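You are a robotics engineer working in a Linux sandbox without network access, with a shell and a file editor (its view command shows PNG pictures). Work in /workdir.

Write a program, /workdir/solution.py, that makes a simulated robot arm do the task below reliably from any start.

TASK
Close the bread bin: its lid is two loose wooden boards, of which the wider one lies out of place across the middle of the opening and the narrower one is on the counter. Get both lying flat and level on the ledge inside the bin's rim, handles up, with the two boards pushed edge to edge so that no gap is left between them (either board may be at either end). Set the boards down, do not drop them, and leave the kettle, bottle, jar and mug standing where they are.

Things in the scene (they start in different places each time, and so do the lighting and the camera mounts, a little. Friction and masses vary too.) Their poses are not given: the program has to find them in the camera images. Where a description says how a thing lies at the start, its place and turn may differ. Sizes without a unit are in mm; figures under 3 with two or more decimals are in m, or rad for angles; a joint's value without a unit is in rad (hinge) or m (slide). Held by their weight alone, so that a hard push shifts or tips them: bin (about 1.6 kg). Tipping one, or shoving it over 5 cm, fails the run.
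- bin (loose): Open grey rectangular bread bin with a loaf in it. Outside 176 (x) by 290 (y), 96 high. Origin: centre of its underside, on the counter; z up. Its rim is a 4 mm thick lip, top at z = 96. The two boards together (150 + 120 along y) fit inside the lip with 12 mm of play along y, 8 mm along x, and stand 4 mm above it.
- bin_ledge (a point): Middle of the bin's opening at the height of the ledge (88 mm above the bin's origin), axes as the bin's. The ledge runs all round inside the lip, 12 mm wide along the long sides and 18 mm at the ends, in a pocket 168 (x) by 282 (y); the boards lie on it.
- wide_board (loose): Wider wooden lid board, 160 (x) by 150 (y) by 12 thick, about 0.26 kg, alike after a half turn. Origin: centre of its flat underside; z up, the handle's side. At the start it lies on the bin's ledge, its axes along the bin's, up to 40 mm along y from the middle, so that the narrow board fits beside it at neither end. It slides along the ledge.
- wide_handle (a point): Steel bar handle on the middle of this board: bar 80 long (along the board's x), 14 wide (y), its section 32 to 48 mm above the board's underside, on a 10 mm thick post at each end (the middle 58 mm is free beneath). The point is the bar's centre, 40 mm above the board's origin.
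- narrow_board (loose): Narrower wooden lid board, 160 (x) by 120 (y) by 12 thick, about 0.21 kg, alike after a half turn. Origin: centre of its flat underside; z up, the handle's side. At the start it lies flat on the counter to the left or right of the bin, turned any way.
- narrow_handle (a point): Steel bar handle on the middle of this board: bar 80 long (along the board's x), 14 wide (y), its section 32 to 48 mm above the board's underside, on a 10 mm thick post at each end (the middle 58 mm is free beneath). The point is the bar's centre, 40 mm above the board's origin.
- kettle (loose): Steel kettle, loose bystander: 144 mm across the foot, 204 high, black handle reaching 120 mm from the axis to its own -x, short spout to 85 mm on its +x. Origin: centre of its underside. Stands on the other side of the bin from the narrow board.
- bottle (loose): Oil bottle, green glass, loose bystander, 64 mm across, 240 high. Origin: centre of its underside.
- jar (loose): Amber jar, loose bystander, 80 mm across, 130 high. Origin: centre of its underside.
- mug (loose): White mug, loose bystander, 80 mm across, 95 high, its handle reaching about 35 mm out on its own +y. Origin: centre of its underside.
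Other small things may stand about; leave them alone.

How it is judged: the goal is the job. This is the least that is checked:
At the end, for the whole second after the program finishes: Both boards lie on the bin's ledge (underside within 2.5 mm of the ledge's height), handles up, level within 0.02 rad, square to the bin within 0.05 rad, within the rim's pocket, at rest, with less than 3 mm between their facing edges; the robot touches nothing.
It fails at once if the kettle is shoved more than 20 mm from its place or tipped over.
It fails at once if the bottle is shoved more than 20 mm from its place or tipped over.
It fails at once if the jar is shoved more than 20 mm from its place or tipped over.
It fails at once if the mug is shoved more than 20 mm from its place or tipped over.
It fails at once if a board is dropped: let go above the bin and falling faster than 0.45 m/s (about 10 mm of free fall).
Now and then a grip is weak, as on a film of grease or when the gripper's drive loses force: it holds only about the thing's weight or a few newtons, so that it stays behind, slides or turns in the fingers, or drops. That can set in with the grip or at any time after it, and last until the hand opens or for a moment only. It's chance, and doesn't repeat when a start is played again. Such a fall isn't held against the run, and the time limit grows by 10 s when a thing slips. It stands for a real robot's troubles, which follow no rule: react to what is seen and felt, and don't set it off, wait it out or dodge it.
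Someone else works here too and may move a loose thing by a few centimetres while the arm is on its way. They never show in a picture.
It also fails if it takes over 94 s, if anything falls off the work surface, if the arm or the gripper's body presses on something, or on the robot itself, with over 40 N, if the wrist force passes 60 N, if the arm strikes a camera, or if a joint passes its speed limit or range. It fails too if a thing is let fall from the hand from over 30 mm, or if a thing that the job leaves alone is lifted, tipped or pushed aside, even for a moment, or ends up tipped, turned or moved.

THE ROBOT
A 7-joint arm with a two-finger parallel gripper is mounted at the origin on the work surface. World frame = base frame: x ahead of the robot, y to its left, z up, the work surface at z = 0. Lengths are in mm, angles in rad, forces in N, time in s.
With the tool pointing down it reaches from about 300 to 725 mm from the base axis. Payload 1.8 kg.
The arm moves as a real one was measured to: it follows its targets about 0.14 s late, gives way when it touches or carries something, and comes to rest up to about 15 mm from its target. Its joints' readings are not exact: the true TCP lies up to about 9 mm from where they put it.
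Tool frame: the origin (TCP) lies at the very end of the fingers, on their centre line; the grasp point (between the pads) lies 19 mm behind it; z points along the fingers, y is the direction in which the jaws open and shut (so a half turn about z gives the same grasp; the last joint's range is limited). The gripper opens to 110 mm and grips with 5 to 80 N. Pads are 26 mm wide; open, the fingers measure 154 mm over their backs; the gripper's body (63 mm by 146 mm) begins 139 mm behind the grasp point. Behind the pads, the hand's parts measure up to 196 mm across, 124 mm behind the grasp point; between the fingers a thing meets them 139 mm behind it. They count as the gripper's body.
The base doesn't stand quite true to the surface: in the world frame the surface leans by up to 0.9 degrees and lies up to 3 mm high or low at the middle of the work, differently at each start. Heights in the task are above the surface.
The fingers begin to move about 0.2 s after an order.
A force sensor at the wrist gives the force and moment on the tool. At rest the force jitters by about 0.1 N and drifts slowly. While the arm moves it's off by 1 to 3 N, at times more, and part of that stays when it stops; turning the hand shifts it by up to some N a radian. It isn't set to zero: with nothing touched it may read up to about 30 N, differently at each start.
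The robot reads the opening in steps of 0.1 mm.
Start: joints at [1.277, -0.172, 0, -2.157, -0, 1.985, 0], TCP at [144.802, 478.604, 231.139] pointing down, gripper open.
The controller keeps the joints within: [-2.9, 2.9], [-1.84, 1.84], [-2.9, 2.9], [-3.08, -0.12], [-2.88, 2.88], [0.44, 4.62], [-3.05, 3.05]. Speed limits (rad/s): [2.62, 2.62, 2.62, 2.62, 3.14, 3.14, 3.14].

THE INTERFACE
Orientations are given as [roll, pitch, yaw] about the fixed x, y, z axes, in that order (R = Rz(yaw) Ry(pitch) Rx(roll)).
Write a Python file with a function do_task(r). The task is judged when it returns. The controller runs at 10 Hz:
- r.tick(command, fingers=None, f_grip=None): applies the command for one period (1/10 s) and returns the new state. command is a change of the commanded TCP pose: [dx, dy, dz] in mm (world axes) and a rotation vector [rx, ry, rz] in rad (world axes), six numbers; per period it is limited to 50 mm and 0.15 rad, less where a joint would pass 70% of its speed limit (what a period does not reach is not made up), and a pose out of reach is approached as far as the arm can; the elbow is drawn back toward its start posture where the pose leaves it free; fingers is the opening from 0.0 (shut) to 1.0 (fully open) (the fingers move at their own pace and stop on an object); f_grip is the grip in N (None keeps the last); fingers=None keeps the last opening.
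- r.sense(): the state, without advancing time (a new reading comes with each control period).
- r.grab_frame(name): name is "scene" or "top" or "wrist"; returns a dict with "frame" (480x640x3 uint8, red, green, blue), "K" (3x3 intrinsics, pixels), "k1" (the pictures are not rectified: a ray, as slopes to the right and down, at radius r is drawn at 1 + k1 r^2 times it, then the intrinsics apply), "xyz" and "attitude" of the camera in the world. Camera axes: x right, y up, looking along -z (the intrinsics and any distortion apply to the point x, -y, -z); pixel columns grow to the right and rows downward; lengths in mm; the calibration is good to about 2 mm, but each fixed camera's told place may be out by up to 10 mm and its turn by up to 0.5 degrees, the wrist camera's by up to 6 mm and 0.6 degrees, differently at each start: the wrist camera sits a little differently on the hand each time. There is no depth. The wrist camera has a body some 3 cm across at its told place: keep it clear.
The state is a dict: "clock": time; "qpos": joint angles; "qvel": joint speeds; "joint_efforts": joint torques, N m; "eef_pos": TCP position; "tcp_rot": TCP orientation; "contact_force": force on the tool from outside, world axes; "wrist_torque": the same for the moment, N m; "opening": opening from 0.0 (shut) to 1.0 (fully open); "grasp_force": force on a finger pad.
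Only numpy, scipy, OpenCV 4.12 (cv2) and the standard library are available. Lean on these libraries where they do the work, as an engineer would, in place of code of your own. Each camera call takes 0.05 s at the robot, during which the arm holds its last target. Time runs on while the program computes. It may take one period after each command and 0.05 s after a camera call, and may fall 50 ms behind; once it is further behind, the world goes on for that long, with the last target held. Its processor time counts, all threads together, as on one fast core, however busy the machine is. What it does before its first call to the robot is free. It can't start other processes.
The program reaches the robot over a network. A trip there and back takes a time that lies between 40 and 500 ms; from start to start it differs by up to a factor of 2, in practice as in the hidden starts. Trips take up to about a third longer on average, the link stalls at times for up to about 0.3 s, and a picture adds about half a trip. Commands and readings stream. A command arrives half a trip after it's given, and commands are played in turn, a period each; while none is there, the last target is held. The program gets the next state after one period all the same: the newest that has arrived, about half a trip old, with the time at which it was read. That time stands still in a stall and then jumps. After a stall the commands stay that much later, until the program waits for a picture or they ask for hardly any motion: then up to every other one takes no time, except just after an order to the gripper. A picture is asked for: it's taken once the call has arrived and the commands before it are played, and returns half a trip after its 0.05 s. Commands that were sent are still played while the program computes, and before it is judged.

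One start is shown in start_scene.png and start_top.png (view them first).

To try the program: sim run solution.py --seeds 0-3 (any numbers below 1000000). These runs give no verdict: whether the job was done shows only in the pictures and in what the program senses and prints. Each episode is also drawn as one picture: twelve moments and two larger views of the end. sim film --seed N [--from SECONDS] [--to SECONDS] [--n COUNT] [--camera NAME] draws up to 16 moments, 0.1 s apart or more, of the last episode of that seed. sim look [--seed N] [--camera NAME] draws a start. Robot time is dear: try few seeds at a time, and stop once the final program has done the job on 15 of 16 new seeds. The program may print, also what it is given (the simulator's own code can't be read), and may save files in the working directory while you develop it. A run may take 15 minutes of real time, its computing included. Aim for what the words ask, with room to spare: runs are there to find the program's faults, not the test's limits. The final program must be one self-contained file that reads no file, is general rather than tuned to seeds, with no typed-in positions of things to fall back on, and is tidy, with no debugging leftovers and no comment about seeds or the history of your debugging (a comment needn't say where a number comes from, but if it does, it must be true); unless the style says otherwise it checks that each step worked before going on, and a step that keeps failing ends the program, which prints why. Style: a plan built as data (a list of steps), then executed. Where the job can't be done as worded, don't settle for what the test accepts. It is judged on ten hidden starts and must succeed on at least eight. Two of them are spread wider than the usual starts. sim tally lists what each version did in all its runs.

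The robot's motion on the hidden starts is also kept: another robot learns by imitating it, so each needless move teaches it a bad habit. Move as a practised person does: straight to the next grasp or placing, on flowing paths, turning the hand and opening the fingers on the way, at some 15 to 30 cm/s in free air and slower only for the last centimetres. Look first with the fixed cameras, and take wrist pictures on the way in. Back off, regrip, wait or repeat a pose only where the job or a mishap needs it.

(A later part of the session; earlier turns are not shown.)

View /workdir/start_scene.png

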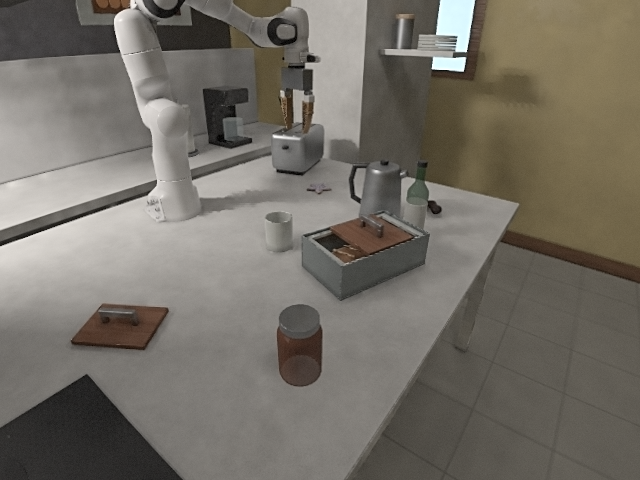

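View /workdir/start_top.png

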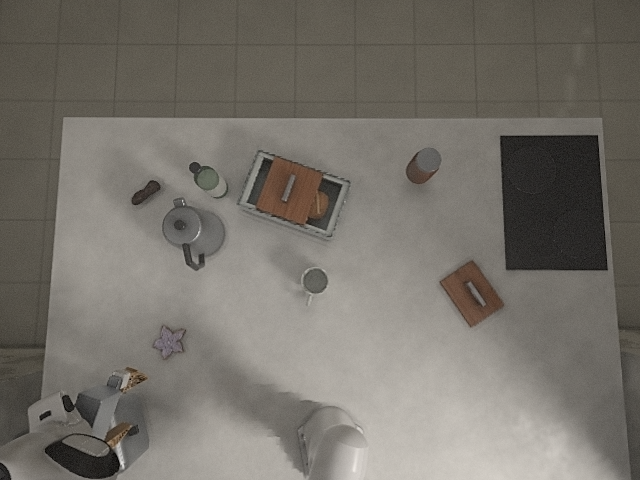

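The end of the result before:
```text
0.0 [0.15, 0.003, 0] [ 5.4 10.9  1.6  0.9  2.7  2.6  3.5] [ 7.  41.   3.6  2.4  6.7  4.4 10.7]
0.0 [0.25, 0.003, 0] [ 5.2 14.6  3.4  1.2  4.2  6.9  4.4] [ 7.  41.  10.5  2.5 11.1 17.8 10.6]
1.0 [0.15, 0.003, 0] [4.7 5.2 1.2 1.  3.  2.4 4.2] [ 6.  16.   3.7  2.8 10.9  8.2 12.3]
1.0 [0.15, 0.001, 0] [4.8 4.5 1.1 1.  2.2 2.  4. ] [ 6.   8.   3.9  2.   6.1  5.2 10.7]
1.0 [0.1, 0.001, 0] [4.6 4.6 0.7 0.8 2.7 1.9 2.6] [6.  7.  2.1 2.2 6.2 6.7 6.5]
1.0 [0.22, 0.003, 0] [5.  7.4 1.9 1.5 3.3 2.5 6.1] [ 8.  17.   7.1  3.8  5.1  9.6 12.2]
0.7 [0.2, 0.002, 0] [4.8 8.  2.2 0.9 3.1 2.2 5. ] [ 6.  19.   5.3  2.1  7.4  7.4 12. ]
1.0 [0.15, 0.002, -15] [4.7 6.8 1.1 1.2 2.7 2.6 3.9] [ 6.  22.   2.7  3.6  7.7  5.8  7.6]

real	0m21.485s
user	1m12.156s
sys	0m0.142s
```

```bash
cd /workdir; cat > head.py <<'E'
"""Close the bread bin: slide the wide board to one end, lay the narrow one beside it, push them together.

Lengths are in mm, angles in rad, forces in N and times in s.
"""
from collections import Counter, deque
from dataclasses import dataclass
from typing import Callable, NamedTuple

import cv2
import numpy as np
from scipy.optimize import least_squares
from scipy.spatial.transform import Rotation

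# The things.
BOARD_LENGTH, BOARD_THICKNESS = 160, 12
WIDTH = {"wide": 150, "narrow": 120}
BAR_HALF, BAR_TOP = np.array([40, 7]), 48
LEDGE_HEIGHT, LIP_HEIGHT = 88, 8
POCKET_HALF, OPENING_HALF = np.array([84, 141]), np.array([72, 123])
BOTTLE_RADIUS, BOTTLE_SHOULDER, BOTTLE_HEIGHT = 32, 165, 240
JAR_HEIGHT = 130

# The robot. LINKS are modified Denavit-Hartenberg rows (a, d, alpha).
PERIOD, FULL_OPENING, TOOL_LENGTH = 0.1, 110, 241
QUARTER = np.pi / 2
LINKS = [(0, 333, 0), (0, 0, -QUARTER), (0, 316, QUARTER), (82.5, 0, QUARTER),
         (-82.5, 384, -QUARTER), (0, 0, QUARTER), (88, 0, QUARTER)]
JOINT_STIFFNESS = [40, 30, 50, 25, 35, 25, 10]                   # N m / rad
FLANGE_STIFFNESS = [750, 750, 750, 15, 15, 15]                   # N / m, N m / rad
JOINT_FRICTION = np.array([0.8, 1.0, 0.5, 1.0, 0.5, 0.3, 0.3])   # N m, the share made up for
FRICTION_TURN = 0.001      # joint travel over which friction changes sides

# Tracking.
LAG_TICKS = 6
TRIM_GAIN, TRIM_SPEED = 0.1, 120
TRIM_LIMIT = np.array([20, 20, 20, 0.05, 0.05, 0.05])
LEVER = np.array([1, 1, 1, 250, 250, 250])   # weighs turns against shifts
TO_MM = np.array([1000, 1000, 1000, 1, 1, 1])
CRUISE, ACCEL = 260, 500


E
cat > vis.py <<'E'
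# ---------------------------------------------------------------- vision

class View:
    """One picture with its camera model and the channels that the fits work on."""

    def __init__(self, shot, mount_fix=np.eye(4)):
        self.K, self.k1 = np.asarray(shot["K"]), shot["k1"]
        self.told = pose_rpy(shot["xyz"], shot["attitude"]) @ FLIP
        self.camera = self.told @ mount_fix
        rgb = shot["frame"].astype(np.float32)
        sample = rgb[::8, ::8].reshape(-1, 3) + 1
        rgb *= np.median(sample.mean(axis=1, keepdims=True) / sample, axis=0)
        r, g, b = cv2.split(rgb)
        self.grey = (r + g + b) / 3
        self.red, self.green, self.tan = r - g, g - (r + b) / 2, r - b
        self.wood = np.clip((self.red / (self.grey + 10) - 0.10) / 0.10, 0, 1)
        self.hand = np.zeros(r.shape, np.uint8)

    def project(self, points):
        local = (points - self.camera[:3, 3]) @ self.camera[:3, :3]
        slope = local[..., :2] / np.maximum(local[..., 2:], 1)
        slope *= 1 + self.k1 * np.minimum((slope ** 2).sum(axis=-1, keepdims=True), 3)
        return slope * np.diag(self.K)[:2] + self.K[:2, 2]

    @staticmethod
    def sample(channel, pixels, outside=0):
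        return cv2.remap(channel, pixels.astype(np.float32), None, cv2.INTER_LINEAR,
                         borderValue=outside)

    def rectify(self, channel, plane, half, step):
        """The channel as it lies on the xy plane of a pose, and that map's grid."""
        axes = [np.arange(-(h // step), h // step + 1) * step for h in half]
        x, y = np.meshgrid(*axes)
        points = place_points(plane, np.dstack([x, y, 0 * x]))
        return self.sample(channel, self.project(points)), points

    def cover(self, mask, T, corners):
        pixels = np.clip(self.project(place_points(T, np.array(corners, float))), -3000, 3000)
        cv2.fillConvexPoly(mask, cv2.convexHull(pixels.round().astype(np.int32)), 1)

    def mark_hand(self, tool, opening):
        """Mask what the fingers, their carriers and the gripper's body hide."""
        for side in (-1, 1):
            for sections in FINGER_SECTIONS:
                self.cover(self.hand, tool, [(x, side * (opening / 2 + y), z)
                                             for z, half, back in sections
                                             for x in (-half, half) for y in (-1, back)])
        self.hand[BODY_ROW:] = 1

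    def hidden_by(self, boards):
        """Mask of the hand and of the given (name, pose) boards with their handles."""
        mask = self.hand.copy()
        for name, T in boards:
            self.cover(mask, T, box(half_size(name) + 2, 0, BOARD_THICKNESS))
            self.cover(mask, T, box(BAR_HALF + 2, BOARD_THICKNESS, BAR_TOP))
        return mask


def half_size(name):
    return np.array([BOARD_LENGTH, WIDTH[name]]) / 2


def box(half, bottom, top):
    return np.array([(sx * half[0], sy * half[1], z) for z in (bottom, top)
                     for sx, sy in ((1, 1), (-1, 1), (-1, -1), (1, -1))], float)


def edge(a, b, falling, slack=0.0):
    """Rows of (point, tangent, direction in which the channel falls, doubt in mm) along a-b."""
    a, b = np.array(a, float), np.array(b, float)
    length = np.linalg.norm(b - a)
    points = np.linspace(a, b, int(length / 4) + 1)[1:-1]
    return np.hstack([points, np.tile([*(b - a) / length, *falling, slack], (len(points), 1))])


def rectangle_sides(half, eye):
    """Per side: its two ends, its outward normal, and how far the eye is outside of it."""
    corners = box(half, 0, 0)
    for a, b in zip(corners[:4], corners[1:5]):
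        normal = (a + b) / np.linalg.norm(a + b)
        yield a, b, normal, (eye - a) @ normal


def board_outline(name):
    def outline(eye):
        rows = []
        for a, b, normal, outside in rectangle_sides(half_size(name), eye):
            flank = BOARD_THICKNESS * max(outside, 0) / abs(eye[2])
            up = UP * (BOARD_THICKNESS / 2 if outside > 0 else BOARD_THICKNESS)
            rows.append(edge(a + up, b + up, normal, flank))
        return np.vstack(rows)
    return outline


def ledge_outline(eye):
    """The bright ledge's borders with the dark inside and with the grey lip."""
    rows = [edge(a, b, -normal) for a, b, normal, _ in rectangle_sides(OPENING_HALF, eye)]
    for a, b, normal, outside in rectangle_sides(POCKET_HALF, eye):
        up = UP * (LIP_HEIGHT if outside > 0 else 0)
        rows.append(edge(a + up, b + up, normal, 0.7))
    return np.vstack(rows)


def finger_outline(opening):
    def outline(eye):
        return np.vstack([edge(*((x, side * (opening / 2 + y), z) for x, y, z in ends),
                               np.multiply(falling, (1, side, 1)))
                          for side in (-1, 1) for *ends, falling in FINGER_EDGES])
    return outline


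class Fit(NamedTuple):
    pose: np.ndarray
    support: float   # share of the visible outline that lies on edges in the picture
    count: int       # outline points that do


def find_edges(view, channel, hidden, T, rows, reach):
    """Search across each outline point for the steepest fall of the channel."""
    at, along, across = (view.project(place_points(T, rows[:, :3] + offset))
                         for offset in (0, rows[:, 3:6], rows[:, 6:9]))
    tangent = along - at
    scale = np.linalg.norm(tangent, axis=1, keepdims=True)
    tangent /= scale
    normal = tangent[:, ::-1] * (1, -1)
    normal *= np.sign(((across - at) * normal).sum(axis=1, keepdims=True))
    offsets = np.arange(-reach - 1, reach + 1.1, 0.5)
    lines = at[:, None] + offsets[:, None] * normal[:, None]
    profile = np.mean([view.sample(channel, lines + k * tangent[:, None]) for k in (-1.5, 0, 1.5)],
                      axis=0)
    blocked = view.sample(hidden, lines, outside=1) > 0
    fall = (profile[:, :-4] - profile[:, 4:]) * ~(blocked[:, :-4] | blocked[:, 4:])
    offsets = offsets[2:-2]
    best = np.argmax(fall[:, 1:-1] * (1 - 0.3 * (offsets[1:-1] / reach) ** 2), axis=1) + 1
    left, peak, right = (fall[np.arange(len(rows)), best + k] for k in (-1, 0, 1))
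    shift = np.clip((left - right) / np.minimum(2 * (left - 2 * peak + right), -1e-3), -1, 1)
    found = at + (offsets[best] + 0.5 * shift)[:, None] * normal
    middle = blocked.shape[1] // 2
    visible = ~blocked[:, middle - 4:middle + 5].any(axis=1)
    return found, normal, peak, visible, 0.7 + rows[:, 9] * scale[:, 0]


def fit_outline(view, channel, contrast, outline, guess, doubt, hidden, reaches=(8, 4, 3)):
    """Move an outline from its guessed pose (good to about `doubt`) onto the picture's edges."""
    doubt, change = np.array(doubt, float), np.zeros(6)

    def posed(x):
        return guess @ pose(*np.split(x * doubt, 2))

    for reach in reaches:
        T = posed(change)
        rows = outline(np.linalg.solve(T, view.camera[:, 3])[:3])
        found, normal, peak, visible, noise = find_edges(view, channel, hidden, T, rows, reach)
        use = visible & (peak > contrast)
        if use.sum() < 12:
            return Fit(guess, 0.0, 0)

        def misfit(x):
            pixels = view.project(place_points(posed(x), rows[use, :3]))
            return ((pixels - found[use]) * normal[use]).sum(axis=1) / noise[use]

        change = least_squares(lambda x: np.r_[misfit(x), x], change, loss="cauchy",
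                               f_scale=reach / 3, ftol=1e-3, max_nfev=15).x
    count = int((np.abs(misfit(change)) < 1.5).sum())
    return Fit(posed(change), count / visible.sum(), count)


def fit_board(view, name, guess, doubt=LYING, others=(), reaches=(8, 4, 3)):
    return fit_outline(view, view.red, 5, board_outline(name), guess, doubt,
                       view.hidden_by(others), reaches)


def fit_ledge(view, guess, doubt, boards, reaches=(6, 4, 3)):
    return fit_outline(view, view.grey, 12, ledge_outline, guess, doubt,
                       view.hidden_by(boards), reaches)


def match_board(view, name, around, half_area, turns, others=(), step=5):
    """Coarse pose of a board lying in the plane of `around`: wood, rimmed, with a bare handle."""
    margin = 23
    free = 1 - view.hidden_by(others)
    plane = around @ pose(UP * BOARD_THICKNESS)
    wood, points = view.rectify((view.wood - 0.3) * free, plane,
                                np.add(half_area, margin * step), step)
    grid = np.dstack(np.meshgrid(*[np.arange(-margin, margin + 1) * step] * 2))
    best = (-np.inf, None)
    for turn in turns:
        local = np.abs(grid @ upright(0, 0, 0, turn)[:2, :2])
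        beyond = (local - half_size(name)).max(axis=2)
        template = np.select([(local < BAR_HALF + 3).all(axis=2), beyond < 0, beyond < 20],
                             [-1.0, 1.0, -1.0])
        scores = cv2.matchTemplate(wood, (template / template.clip(0).sum()).astype(np.float32),
                                   cv2.TM_CCORR)
        _, score, _, (col, row) = cv2.minMaxLoc(scores)
        if score > best[0]:
            T = around @ upright(0, 0, 0, turn)
            T[:3, 3] = points[row + margin, col + margin] - BOARD_THICKNESS * around[:3, 2]
            best = (score, T)
    return best[1]


def find_ledge(view, wide):
    """The bin's ledge, from the wide board that lies somewhere along it."""
    hidden = view.hidden_by([("wide", wide)])

    def contrast(T):
        rows = ledge_outline(np.linalg.solve(T, view.camera[:, 3])[:3])
        _, _, peak, visible, _ = find_edges(view, view.grey, hidden, T, rows, 1.5)
        return peak[visible & (rows[:, 7] != 0)].sum()

    guess = max((wide @ pose((0, y, 0)) for y in range(-69, 70, 3)), key=contrast)
    return fit_ledge(view, guess, (5, 5, 2, 0.01, 0.01, 0.04), [("wide", wide)])


def find_bottle(view, ledge):
    """Where the bottle stands: the greenest spot beside the bin, taken as its shoulder."""
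    mask = np.zeros_like(view.hand)
    view.cover(mask, ledge, box(POCKET_HALF + 6, -LEDGE_HEIGHT, LIP_HEIGHT))
    green = view.green / (view.grey + 30) * (1 - mask)
    plane = pose((*ledge[:2, 3], BOTTLE_SHOULDER))
    green, points = view.rectify(green, plane, (300, 450), 4)
    spots = cv2.GaussianBlur(green, (0, 0), 4) - cv2.GaussianBlur(green, (0, 0), 12)
    _, _, _, (col, row) = cv2.minMaxLoc(spots)
    return points[row, col, :2]


E
cat > tv.py <<'E'
import pickle,glob,time
exec(open('head.py').read());exec(open('arm.py').read())
FLIP=pose(rotvec=(np.pi,0,0));UP=np.array([0,0,1.])
LYING=(30,30,10,.02,.02,.2)
BODY_ROW=400
FINGER_SECTIONS=[[(1,14,4),(-128,15,33)],[(-122,15,30),(-160,22,48)]]
exec(open('vis.py').read())
np.set_printoptions(precision=1,suppress=True,linewidth=200)
def p6(T):return np.r_[T[:3,3],Rotation.from_matrix(T[:3,:3]).as_euler('xyz')*1000]
def draw(im,v,T,ol,col,k=1):
    rows=ol(np.linalg.solve(T,v.camera[:,3])[:3])
    for p in v.project(place_points(T,rows[:,:3])):cv2.circle(im,tuple((((p+.5)*k-.5)*16).astype(int).tolist()),12,col,-1,cv2.LINE_AA,4)
E
cat > t1.py <<'E'
exec(open('tv.py').read())
o=[]
for f in sorted(glob.glob('data/g_*')):
    d=pickle.load(open(f,'rb'));t=time.process_time();v=View(d['top'])
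    turns=np.arange(-18,18)*np.pi/36
    W=fit_board(v,'wide',match_board(v,'wide',pose((580,0,88)),(280,300),turns),(20,20,1,.003,.003,.1),reaches=(4,3))
    B=find_ledge(v,W.pose)
    N=fit_board(v,'narrow',match_board(v,'narrow',pose((480,0,0)),(330,580),turns,[('wide',W.pose)]),(20,20,1,.003,.003,.1),reaches=(4,3))
    b=find_bottle(v,B.pose)
    print(p6(W.pose),W[1:],p6(np.linalg.inv(B.pose)@W.pose),B[1:],p6(N.pose),N[1:],b,time.process_time()-t)
    im=cv2.resize(d['top']['frame'][:,:,::-1],None,fx=2,fy=2)
    draw(im,v,W.pose,board_outline('wide'),(0,255,0),2);draw(im,v,N.pose,board_outline('narrow'),(0,255,0),2);draw(im,v,B.pose,ledge_outline,(0,0,255),2)
    for z in (0,240):cv2.circle(im,tuple((v.project(np.r_[b,z])*2).astype(int).tolist()),4,(255,0,255),-1)
    o.append(im[220:680,300:1060])
cv2.imwrite('m.png',np.vstack([np.hstack(o[i:i+2]) for i in (0,2,4,6)]))
o=[]
for f in sorted(glob.glob('data/e_*')):
    L,F,W,N=pickle.load(open(f,'rb'))
    for k,(n,fr,s,i) in enumerate(F[2:]):
        t=time.process_time();v=View(fr);v.mark_hand(pose_rpy(s['eef_pos'],s['tcp_rot']),s['opening']*110)
        nm,g,z=('wide',W,88) if k<4 else ('narrow',N,0)
        X=fit_board(v,nm,match_board(v,nm,facing(upright(g[1],g[2],z,g[3]),0),(60,60),np.arange(-5,6)*.07))
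        im=fr['frame'][:,:,::-1].copy();im[v.hand>0]//=2;draw(im,v,X.pose,board_outline(nm),(0,255,0))
        print(p6(X.pose),X[1:],end=' ')
        if k<4:
            B=find_ledge(v,X.pose);draw(im,v,B.pose,ledge_outline,(0,0,255));print(p6(B.pose),B[1:],p6(np.linalg.inv(B.pose)@X.pose),end='')
        print(round(time.process_time()-t,2));o.append(im)
cv2.imwrite('m2.png',np.vstack([np.hstack(o[i:i+3]) for i in (0,3,6,9)]))
E
OPENBLAS_NUM_THREADS=1 python3 t1.py
```

View /workdir/m.png

View /workdir/m2.png

```text
[656.  -96.7  88.2  -0.4   0.4  50.9] (np.float64(0.78), 117) [-3.8 -5.7  9.1 -2.3  0.8 -7.3] (np.float64(0.9799196787148594), 244) [ 532.5 -393.8   -0.    -0.1    0.2 1537.6] (np.float64(1.0), 136) [751.5 245.3] 0.22351127799999992
[ 710.7   -8.5  111.4   -0.1   -0.4 -299.2] (np.float64(0.86), 129) [ -7.2  17.4  34.7  -4.7   3.3 -10.4] (np.float64(0.983739837398374), 242) [ 487.3 -326.3    0.3   -0.3   -0.3 -528.4] (np.float64(1.0), 136) [ 724.8 -251.1] 0.23513482000000008
[609.1 -68.8  96.2   0.2  -0.3 320.1] (np.float64(0.84), 126) [ -4.3  -2.9  27.1   0.4 -28.    5.7] (np.float64(0.9918367346938776), 243) [609.1 214.8  -0.6  -0.2   0.3  70.3] (np.float64(1.0), 136) [783.6 143.1] 0.19295833500000015
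[ 613.3   33.2  112.7    0.    -0.4 -339.7] (np.float64(0.86), 129) [-2.5 30.2 34.4 -1.7 -0.9  2.6] (np.float64(0.9387755102040817), 230) [ 561.  -282.3    0.3   -0.1    0.1 1281.2] (np.float64(1.0), 136) [ 693.5 -204.1] 0.19123922400000004
[ 693.7  -79.5  126.1    0.2    0.8 -297.9] (np.float64(0.8133333333333334), 122) [-13.5  -9.3  58.8   0.1  -2.6   0.9] (np.float64(0.7768595041322314), 188) [ 551.1  280.8    0.6    0.    -0.1 1042.4] (np.float64(1.0), 136) [777.2 189.4] 0.199709908
[ 550.8   55.6   95.6    0.2   -0.  -168. ] (np.float64(0.76), 114) [ -5.3 -10.8  24.9  -6.3 -32.  -10.1] (np.float64(1.0), 249) [ 456.6 -238.7  -18.     0.    -0.1 1224.1] (np.float64(1.0), 136) [ 689.  -198.3] 0.1962842979999999
[592.5 -45.6 118.5   0.    0.  -80.4] (np.float64(0.8266666666666667), 124) [-2.4 12.7 39.7 -0.7 -9.   1.2] (np.float64(0.9878542510121457), 244) [ 553.8 -370.     0.3   -0.3    0.4  477.3] (np.float64(1.0), 136) [ 757.5 -278.4] 0.2010872480000001
[ 710.7  -32.2  103.4   -0.2   -0.4 -180.2] (np.float64(0.8266666666666667), 124) [-6.8 29.4 28.6 -5.1 17.2  6.3] (np.float64(0.9838709677419355), 244) [ 478.2  309.4    0.     0.2   -0.1 -652. ] (np.float64(1.0), 136) [ 684.4 -266.3] 0.19866380699999997
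[ 706.2   -8.1   91.5    7.1  -13.  -296.7] (np.float64(0.859375), 110) [ 699.8  -27.1   88.1   23.7   -9.7 -286.7] (np.float64(0.9695652173913043), 223) [  0.8  20.1   2.9 -16.6  -3.6  -9.9]0.14
[ 705.9   -8.3   92.    10.6   -9.9 -293.7] (np.float64(0.8527131782945736), 110) [ 699.7  -26.8   88.2   20.7  -14.1 -287.5] (np.float64(0.9705882352941176), 231) [  0.8  19.7   3.4 -10.2   4.1  -6.3]0.12
[ 705.4   -7.9   91.8   10.1  -13.6 -296. ] (np.float64(0.8518518518518519), 92) [ 698.1  -29.5   90.8   70.2   -9.7 -288.7] (np.float64(0.9779005524861878), 177) [  0.8  22.7  -0.6 -60.1  -4.4  -7. ]0.13
[ 705.    -7.4   92.1   16.6  -19.8 -297.2] (np.float64(0.8380952380952381), 88) [ 698.6  -26.1   90.9   18.3  -10.6 -288.1] (np.float64(0.9705882352941176), 198) [ 0.9 19.7  0.9 -1.8 -9.3 -8.8]0.12
[ 479.9 -330.6   -4.4    6.3  -24.6 -527.5] (np.float64(1.0), 120) 0.04
[ 496.3 -339.2   -3.1    0.7   -9.8 -529.5] (np.float64(1.0), 106) 0.04
[619.5 -78.9  92.6   7.2  -1.4 317.8] (np.float64(0.8905109489051095), 122) [618.  -73.4  91.2   3.6  -1.2 319. ] (np.float64(0.9109311740890689), 225) [-0.3 -5.7  1.4  3.6 -0.3 -1.2]0.13
[619.6 -79.   92.2  -1.1   3.4 316.9] (np.float64(0.8840579710144928), 122) [618.1 -73.2  91.4  -2.   -0.5 319.9] (np.float64(0.9109311740890689), 225) [-0.4 -5.9  0.7  0.9  3.9 -2.9]0.11
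[619.4 -79.4  92.7   2.7  10.2 317.3] (np.float64(0.8660714285714286), 97) [617.7 -73.6  93.4   2.    5.  319. ] (np.float64(0.9137055837563451), 180) [-0.2 -6.  -0.7  0.7  5.2 -1.7]0.11
[619.5 -79.2  92.9  10.    2.5 316.4] (np.float64(0.8709677419354839), 108) [617.8 -73.7  92.7  -0.6  -0.3 320.6] (np.float64(0.8428571428571429), 177) [-0.2 -5.7  0.2 10.7  2.8 -4.2]0.12
[618.4 210.1   2.   -6.9  12.1  77.8] (np.float64(0.9921875), 127) 0.05
[618.4 209.5   2.7   2.1   6.2  78.1] (np.float64(0.9901960784313726), 101) 0.05
```

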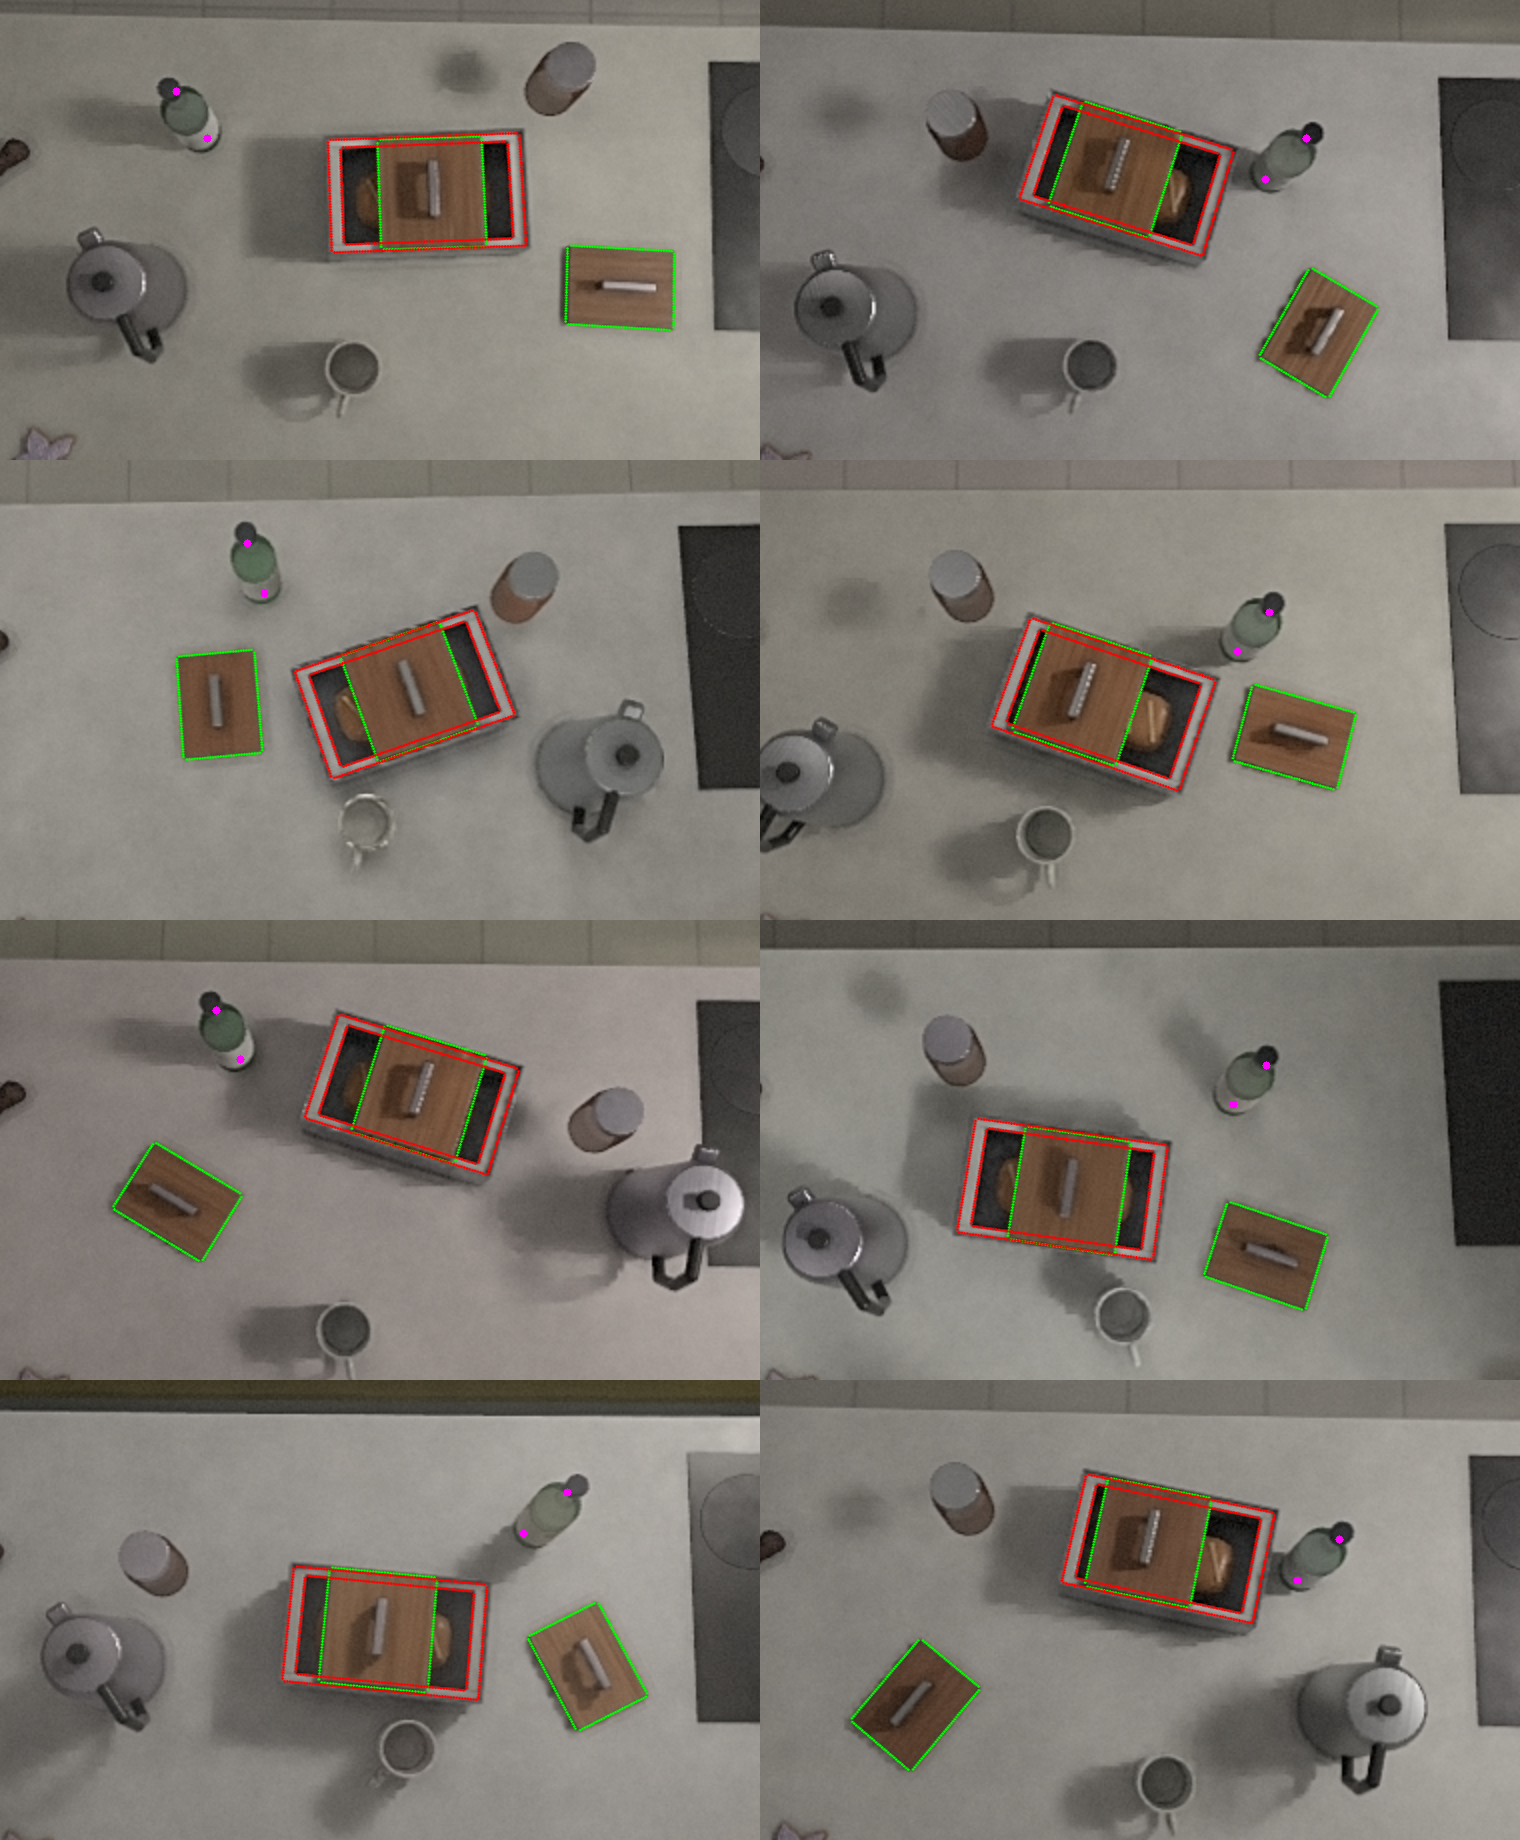

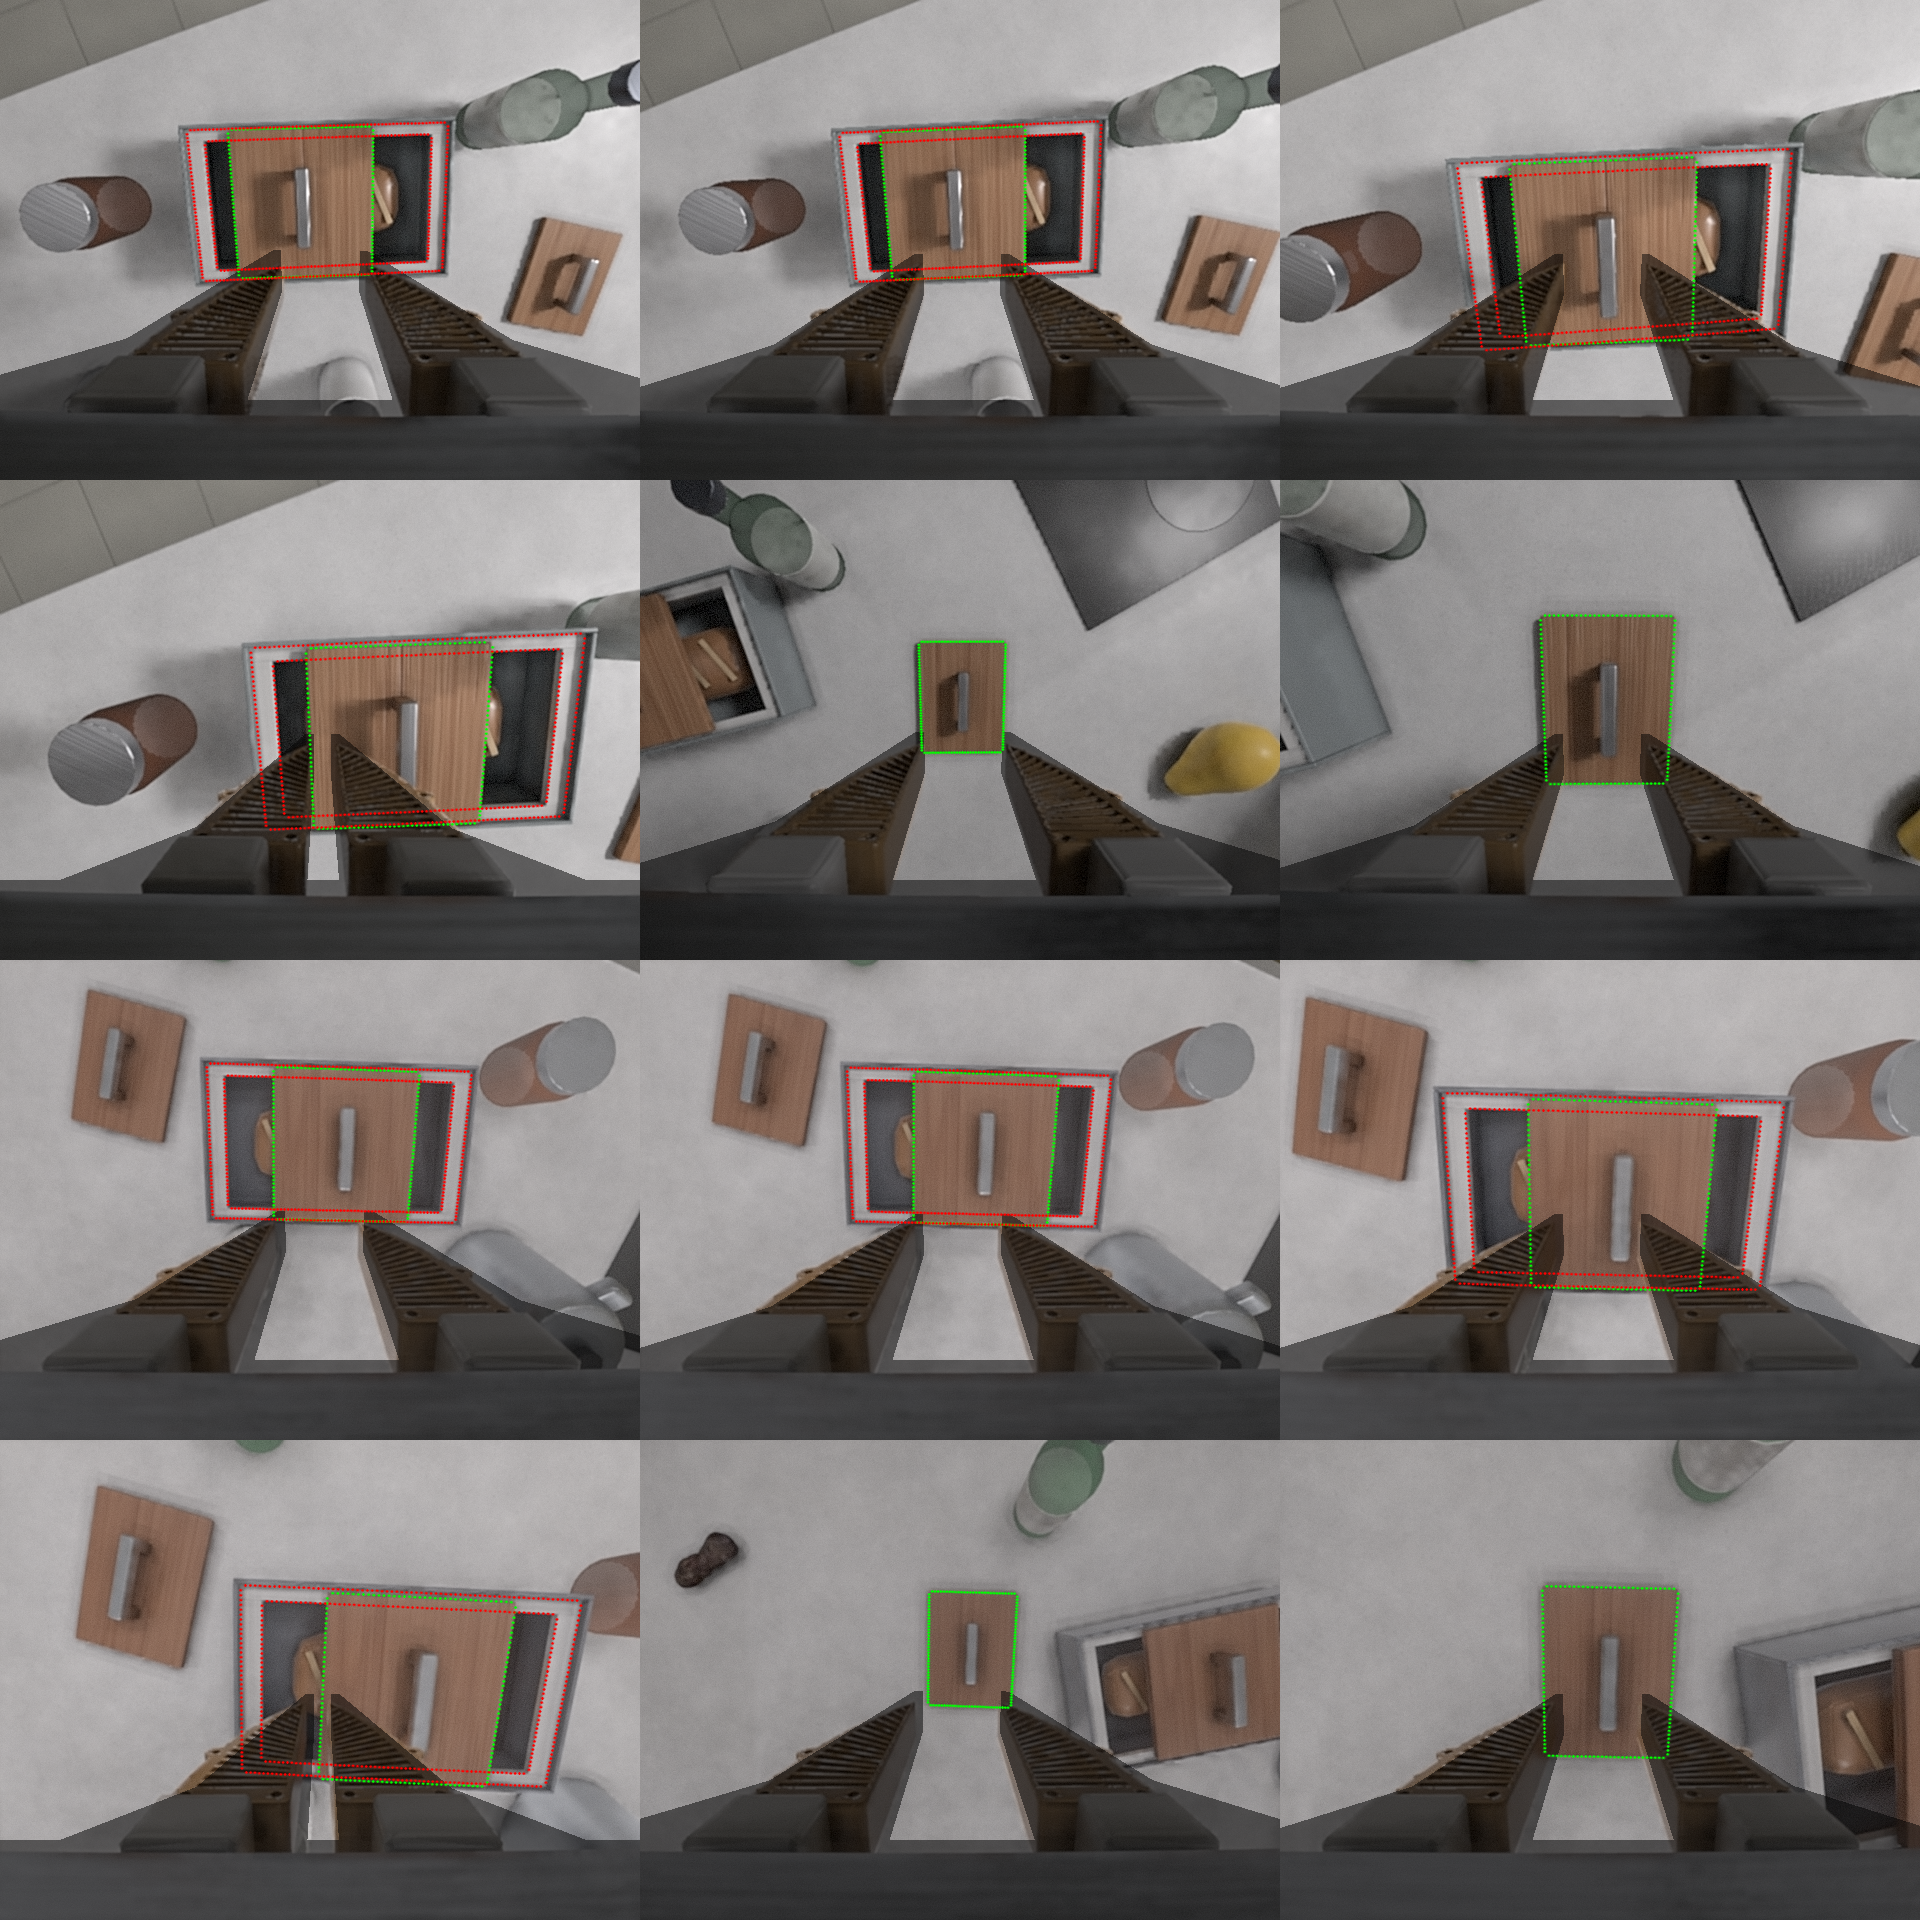

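```bash
cd /workdir; python3 - <<'E'
s=open('vis.py').read()
s=s.replace('''        change = least_squares(lambda x: np.r_[misfit(x), x], change, loss="cauchy",
                               f_scale=reach / 3, ftol=1e-3, max_nfev=15).x
''','''        def cost(x):
            # A Cauchy loss on the edges only, halved as neighbours share their errors.
            scaled = misfit(x) * 4 / reach
            return np.r_[np.sign(scaled) * np.sqrt(np.log1p(scaled ** 2)) * reach / 8, x]

        change = least_squares(cost, change, ftol=1e-3, max_nfev=15).x
''').replace("(5, 5, 2, 0.01, 0.01, 0.04)","(5, 5, 1, 0.003, 0.003, 0.04)")
open('vis.py','w').write(s)
E
sed -i 's/32, 165, 240/32, 145, 240/' head.py
cat > t2.py <<'E'
exec(open('tv.py').read())
D=[pickle.load(open(f,'rb')) for f in sorted(glob.glob('data/g_*'))]
from scipy.optimize import minimize
def edges(p):
    h0,h1,y0,hb,yb=p
    return [((-h0+1,y0,0),(h0-1,y0,0),(0,0,1)),((-h0,y0,-2),(-h1,y0,-90),(-1,0,0)),((h0,y0+2,-2),(hb,yb,-60),(1,1,0))]
p=np.array([12,13,1,13,16.])
for it in range(6):
    FINGER_EDGES=edges(p);obs=[];o=[];M=[]
    for d in D:
        v=View(d['wrist']);T=pose_rpy(d['s']['eef_pos'],d['s']['tcp_rot'])
        X=fit_outline(v,v.tan,3,finger_outline(110),T,(5,5,5,.005,.005,.008),v.hand,(16,8,4,3))
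        M.append(p6(np.linalg.inv(T)@X.pose))
        if it==5:print(M[-1],X[1:])
        rows=finger_outline(110)(0);obs.append((v,X.pose,rows,find_edges(v,v.tan,v.hand,X.pose,rows,4)))
        im=cv2.resize(d['wrist']['frame'][:,:,::-1],None,fx=2,fy=2,interpolation=cv2.INTER_CUBIC);draw(im,v,X.pose,finger_outline(110),(0,255,0),2);o.append(im[480:860,200:1100])
    print(p,np.mean(M,0),np.std(M,0))
    if it==5:break
    n=[len(edge(*e)) for e in FINGER_EDGES]
    def res(x):
        P=np.vstack([np.linspace(*[np.array([a,sd*(55+b),c]) for a,b,c in e[:2]],k+2)[1:-1] for sd in(-1,1) for e,k in zip(edges(x[:5]),n)]);r=[]
        for i,(v,T,rows,(f,nn,pk,vis,_)) in enumerate(obs):
            dd=x[5+6*i:11+6*i];TT=T@pose(dd[:3],dd[3:]/1000)
            r+=[((v.project(place_points(TT,P))-f)*nn).sum(1)*(pk>3),(M[i]+dd)/[3,3,3,5,5,5]]
        return np.concatenate(r)
    p=least_squares(res,np.r_[p,np.zeros(48)],loss='soft_l1').x[:5]
cv2.imwrite('m.png',np.vstack([np.hstack(o[i:i+2]) for i in (0,2,4,6)]))
E
OPENBLAS_NUM_THREADS=1 python3 t2.py;OPENBLAS_NUM_THREADS=1 python3 t1.py | sed 's/np.float64//g' | tail -12;  OPENBLAS_NUM_THREADS=1 python3 t2.py >/dev/null
```

View /workdir/m.png

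```text
[12. 13.  1. 13. 16.] [-1.5  0.5  1.9  0.7 -0.8 -1.2] [2.5 1.8 2.3 1.3 0.4 1.6]
[12.9 12.6  0.6 10.4 25.8] [-0.7  0.5  0.7  0.7  0.4 -1. ] [2.5 1.9 2.2 1.4 0.5 1.8]
[12.6 12.4  0.6 13.6 26. ] [-1.   0.4  0.1  0.9 -0.2 -2.6] [2.6 1.9 2.6 1.7 0.6 4. ]
[12.6 12.3  0.6 14.9 23.4] [-1.1  0.4 -0.2  1.   0.1 -2.8] [2.6 1.9 2.6 1.7 0.7 3.9]
[12.6 12.2  0.6 15.8 20.8] [-1.1  0.4 -0.2  1.   0.1 -2.7] [2.5 1.9 2.6 1.6 0.8 3.9]
[-0.4  0.2 -2.8  1.9 -0.2 -3.9] (np.float64(0.9743589743589743), 76)
[-4.8  1.7  1.  -2.1  0.9  3.5] (np.float64(1.0), 78)
[-2.9 -3.7 -0.6  2.3 -0.8 -3.1] (np.float64(0.9871794871794872), 77)
[-3.7  1.7 -1.4  3.6  0.4 -6.7] (np.float64(1.0), 78)
[ 0.9  0.3  4.4  0.8  0.  -7.9] (np.float64(0.9871794871794872), 77)
[3.8 1.8 2.8 0.2 1.6 2.6] (np.float64(1.0), 78)
[-1.   2.3 -3.8  1.9 -0.4 -1.2] (np.float64(0.9871794871794872), 77)
[-1.  -1.1 -1.5 -0.7 -0.7 -6.2] (np.float64(0.9615384615384616), 75)
[12.6 12.2  0.6 15.8 21.1] [-1.1  0.4 -0.2  1.   0.1 -2.9] [2.5 1.9 2.6 1.7 0.8 4. ]
[ 706.3   -8.    91.3    3.    -5.9 -296.3] ((0.859375), 110) [ 700.1  -25.9   89.6    3.6   -6.1 -287. ] ((0.8268398268398268), 191) [ 0.8 18.9  1.6 -0.7  0.2 -9.3]0.16
[ 706.    -8.2   91.9    3.8   -5.2 -294.5] ((0.8538461538461538), 111) [ 700.   -25.9   89.6    4.4   -5.7 -287.4] ((0.9029535864978903), 214) [ 0.7 18.7  2.3 -0.7  0.4 -7.1]0.16
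[ 705.4   -7.8   91.6    4.2   -9.1 -295.6] ((0.8611111111111112), 93) [ 699.4  -25.2   91.     4.3   -9.1 -288.1] ((0.8777777777777778), 158) [ 0.8 18.3  0.5 -0.2 -0.1 -7.5]0.16
[ 705.    -7.5   91.7   10.2  -13.6 -297.4] ((0.8380952380952381), 88) [ 698.7  -25.8   90.5   10.9  -13.2 -287.9] ((0.9558823529411765), 195) [ 0.9 19.4  1.  -0.8 -0.5 -9.5]0.14
[ 479.8 -330.6   -5.1    1.1   -7.7 -527.3] ((1.0), 121) 0.05
[ 496.3 -339.2   -3.2    0.2   -6.4 -529.7] ((1.0), 106) 0.05
[619.5 -78.9  92.4   2.1  -0.2 317.2] ((0.8832116788321168), 121) [618.  -73.3  91.6   2.2  -0.2 319.4] ((0.902834008097166), 223) [-0.3 -5.8  0.8 -0.2 -0.1 -2.2]0.15
[619.6 -79.   92.2  -0.7   1.4 317. ] ((0.8840579710144928), 122) [618.1 -73.3  91.7  -0.6   1.2 320. ] ((0.9068825910931174), 224) [-0.4 -5.9  0.5 -0.1  0.1 -2.9]0.15
[619.4 -79.4  92.7   1.1   7.7 317.4] ((0.8660714285714286), 97) [617.7 -73.6  93.3   1.    7.3 318.9] ((0.9187817258883249), 181) [-0.2 -6.1 -0.6  0.1  0.5 -1.5]0.15
[619.5 -79.2  92.6   5.4   2.4 316.5] ((0.88), 110) [618.  -73.9  93.1   4.9   2.  320. ] ((0.8666666666666667), 182) [-0.2 -5.6 -0.5  0.5  0.3 -3.5]0.15
[618.4 210.1   2.1  -1.6   4.3  77.8] ((0.9921875), 127) 0.05
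[618.4 209.5   2.7   1.2   4.5  78. ] ((0.9901960784313726), 101) 0.05
```

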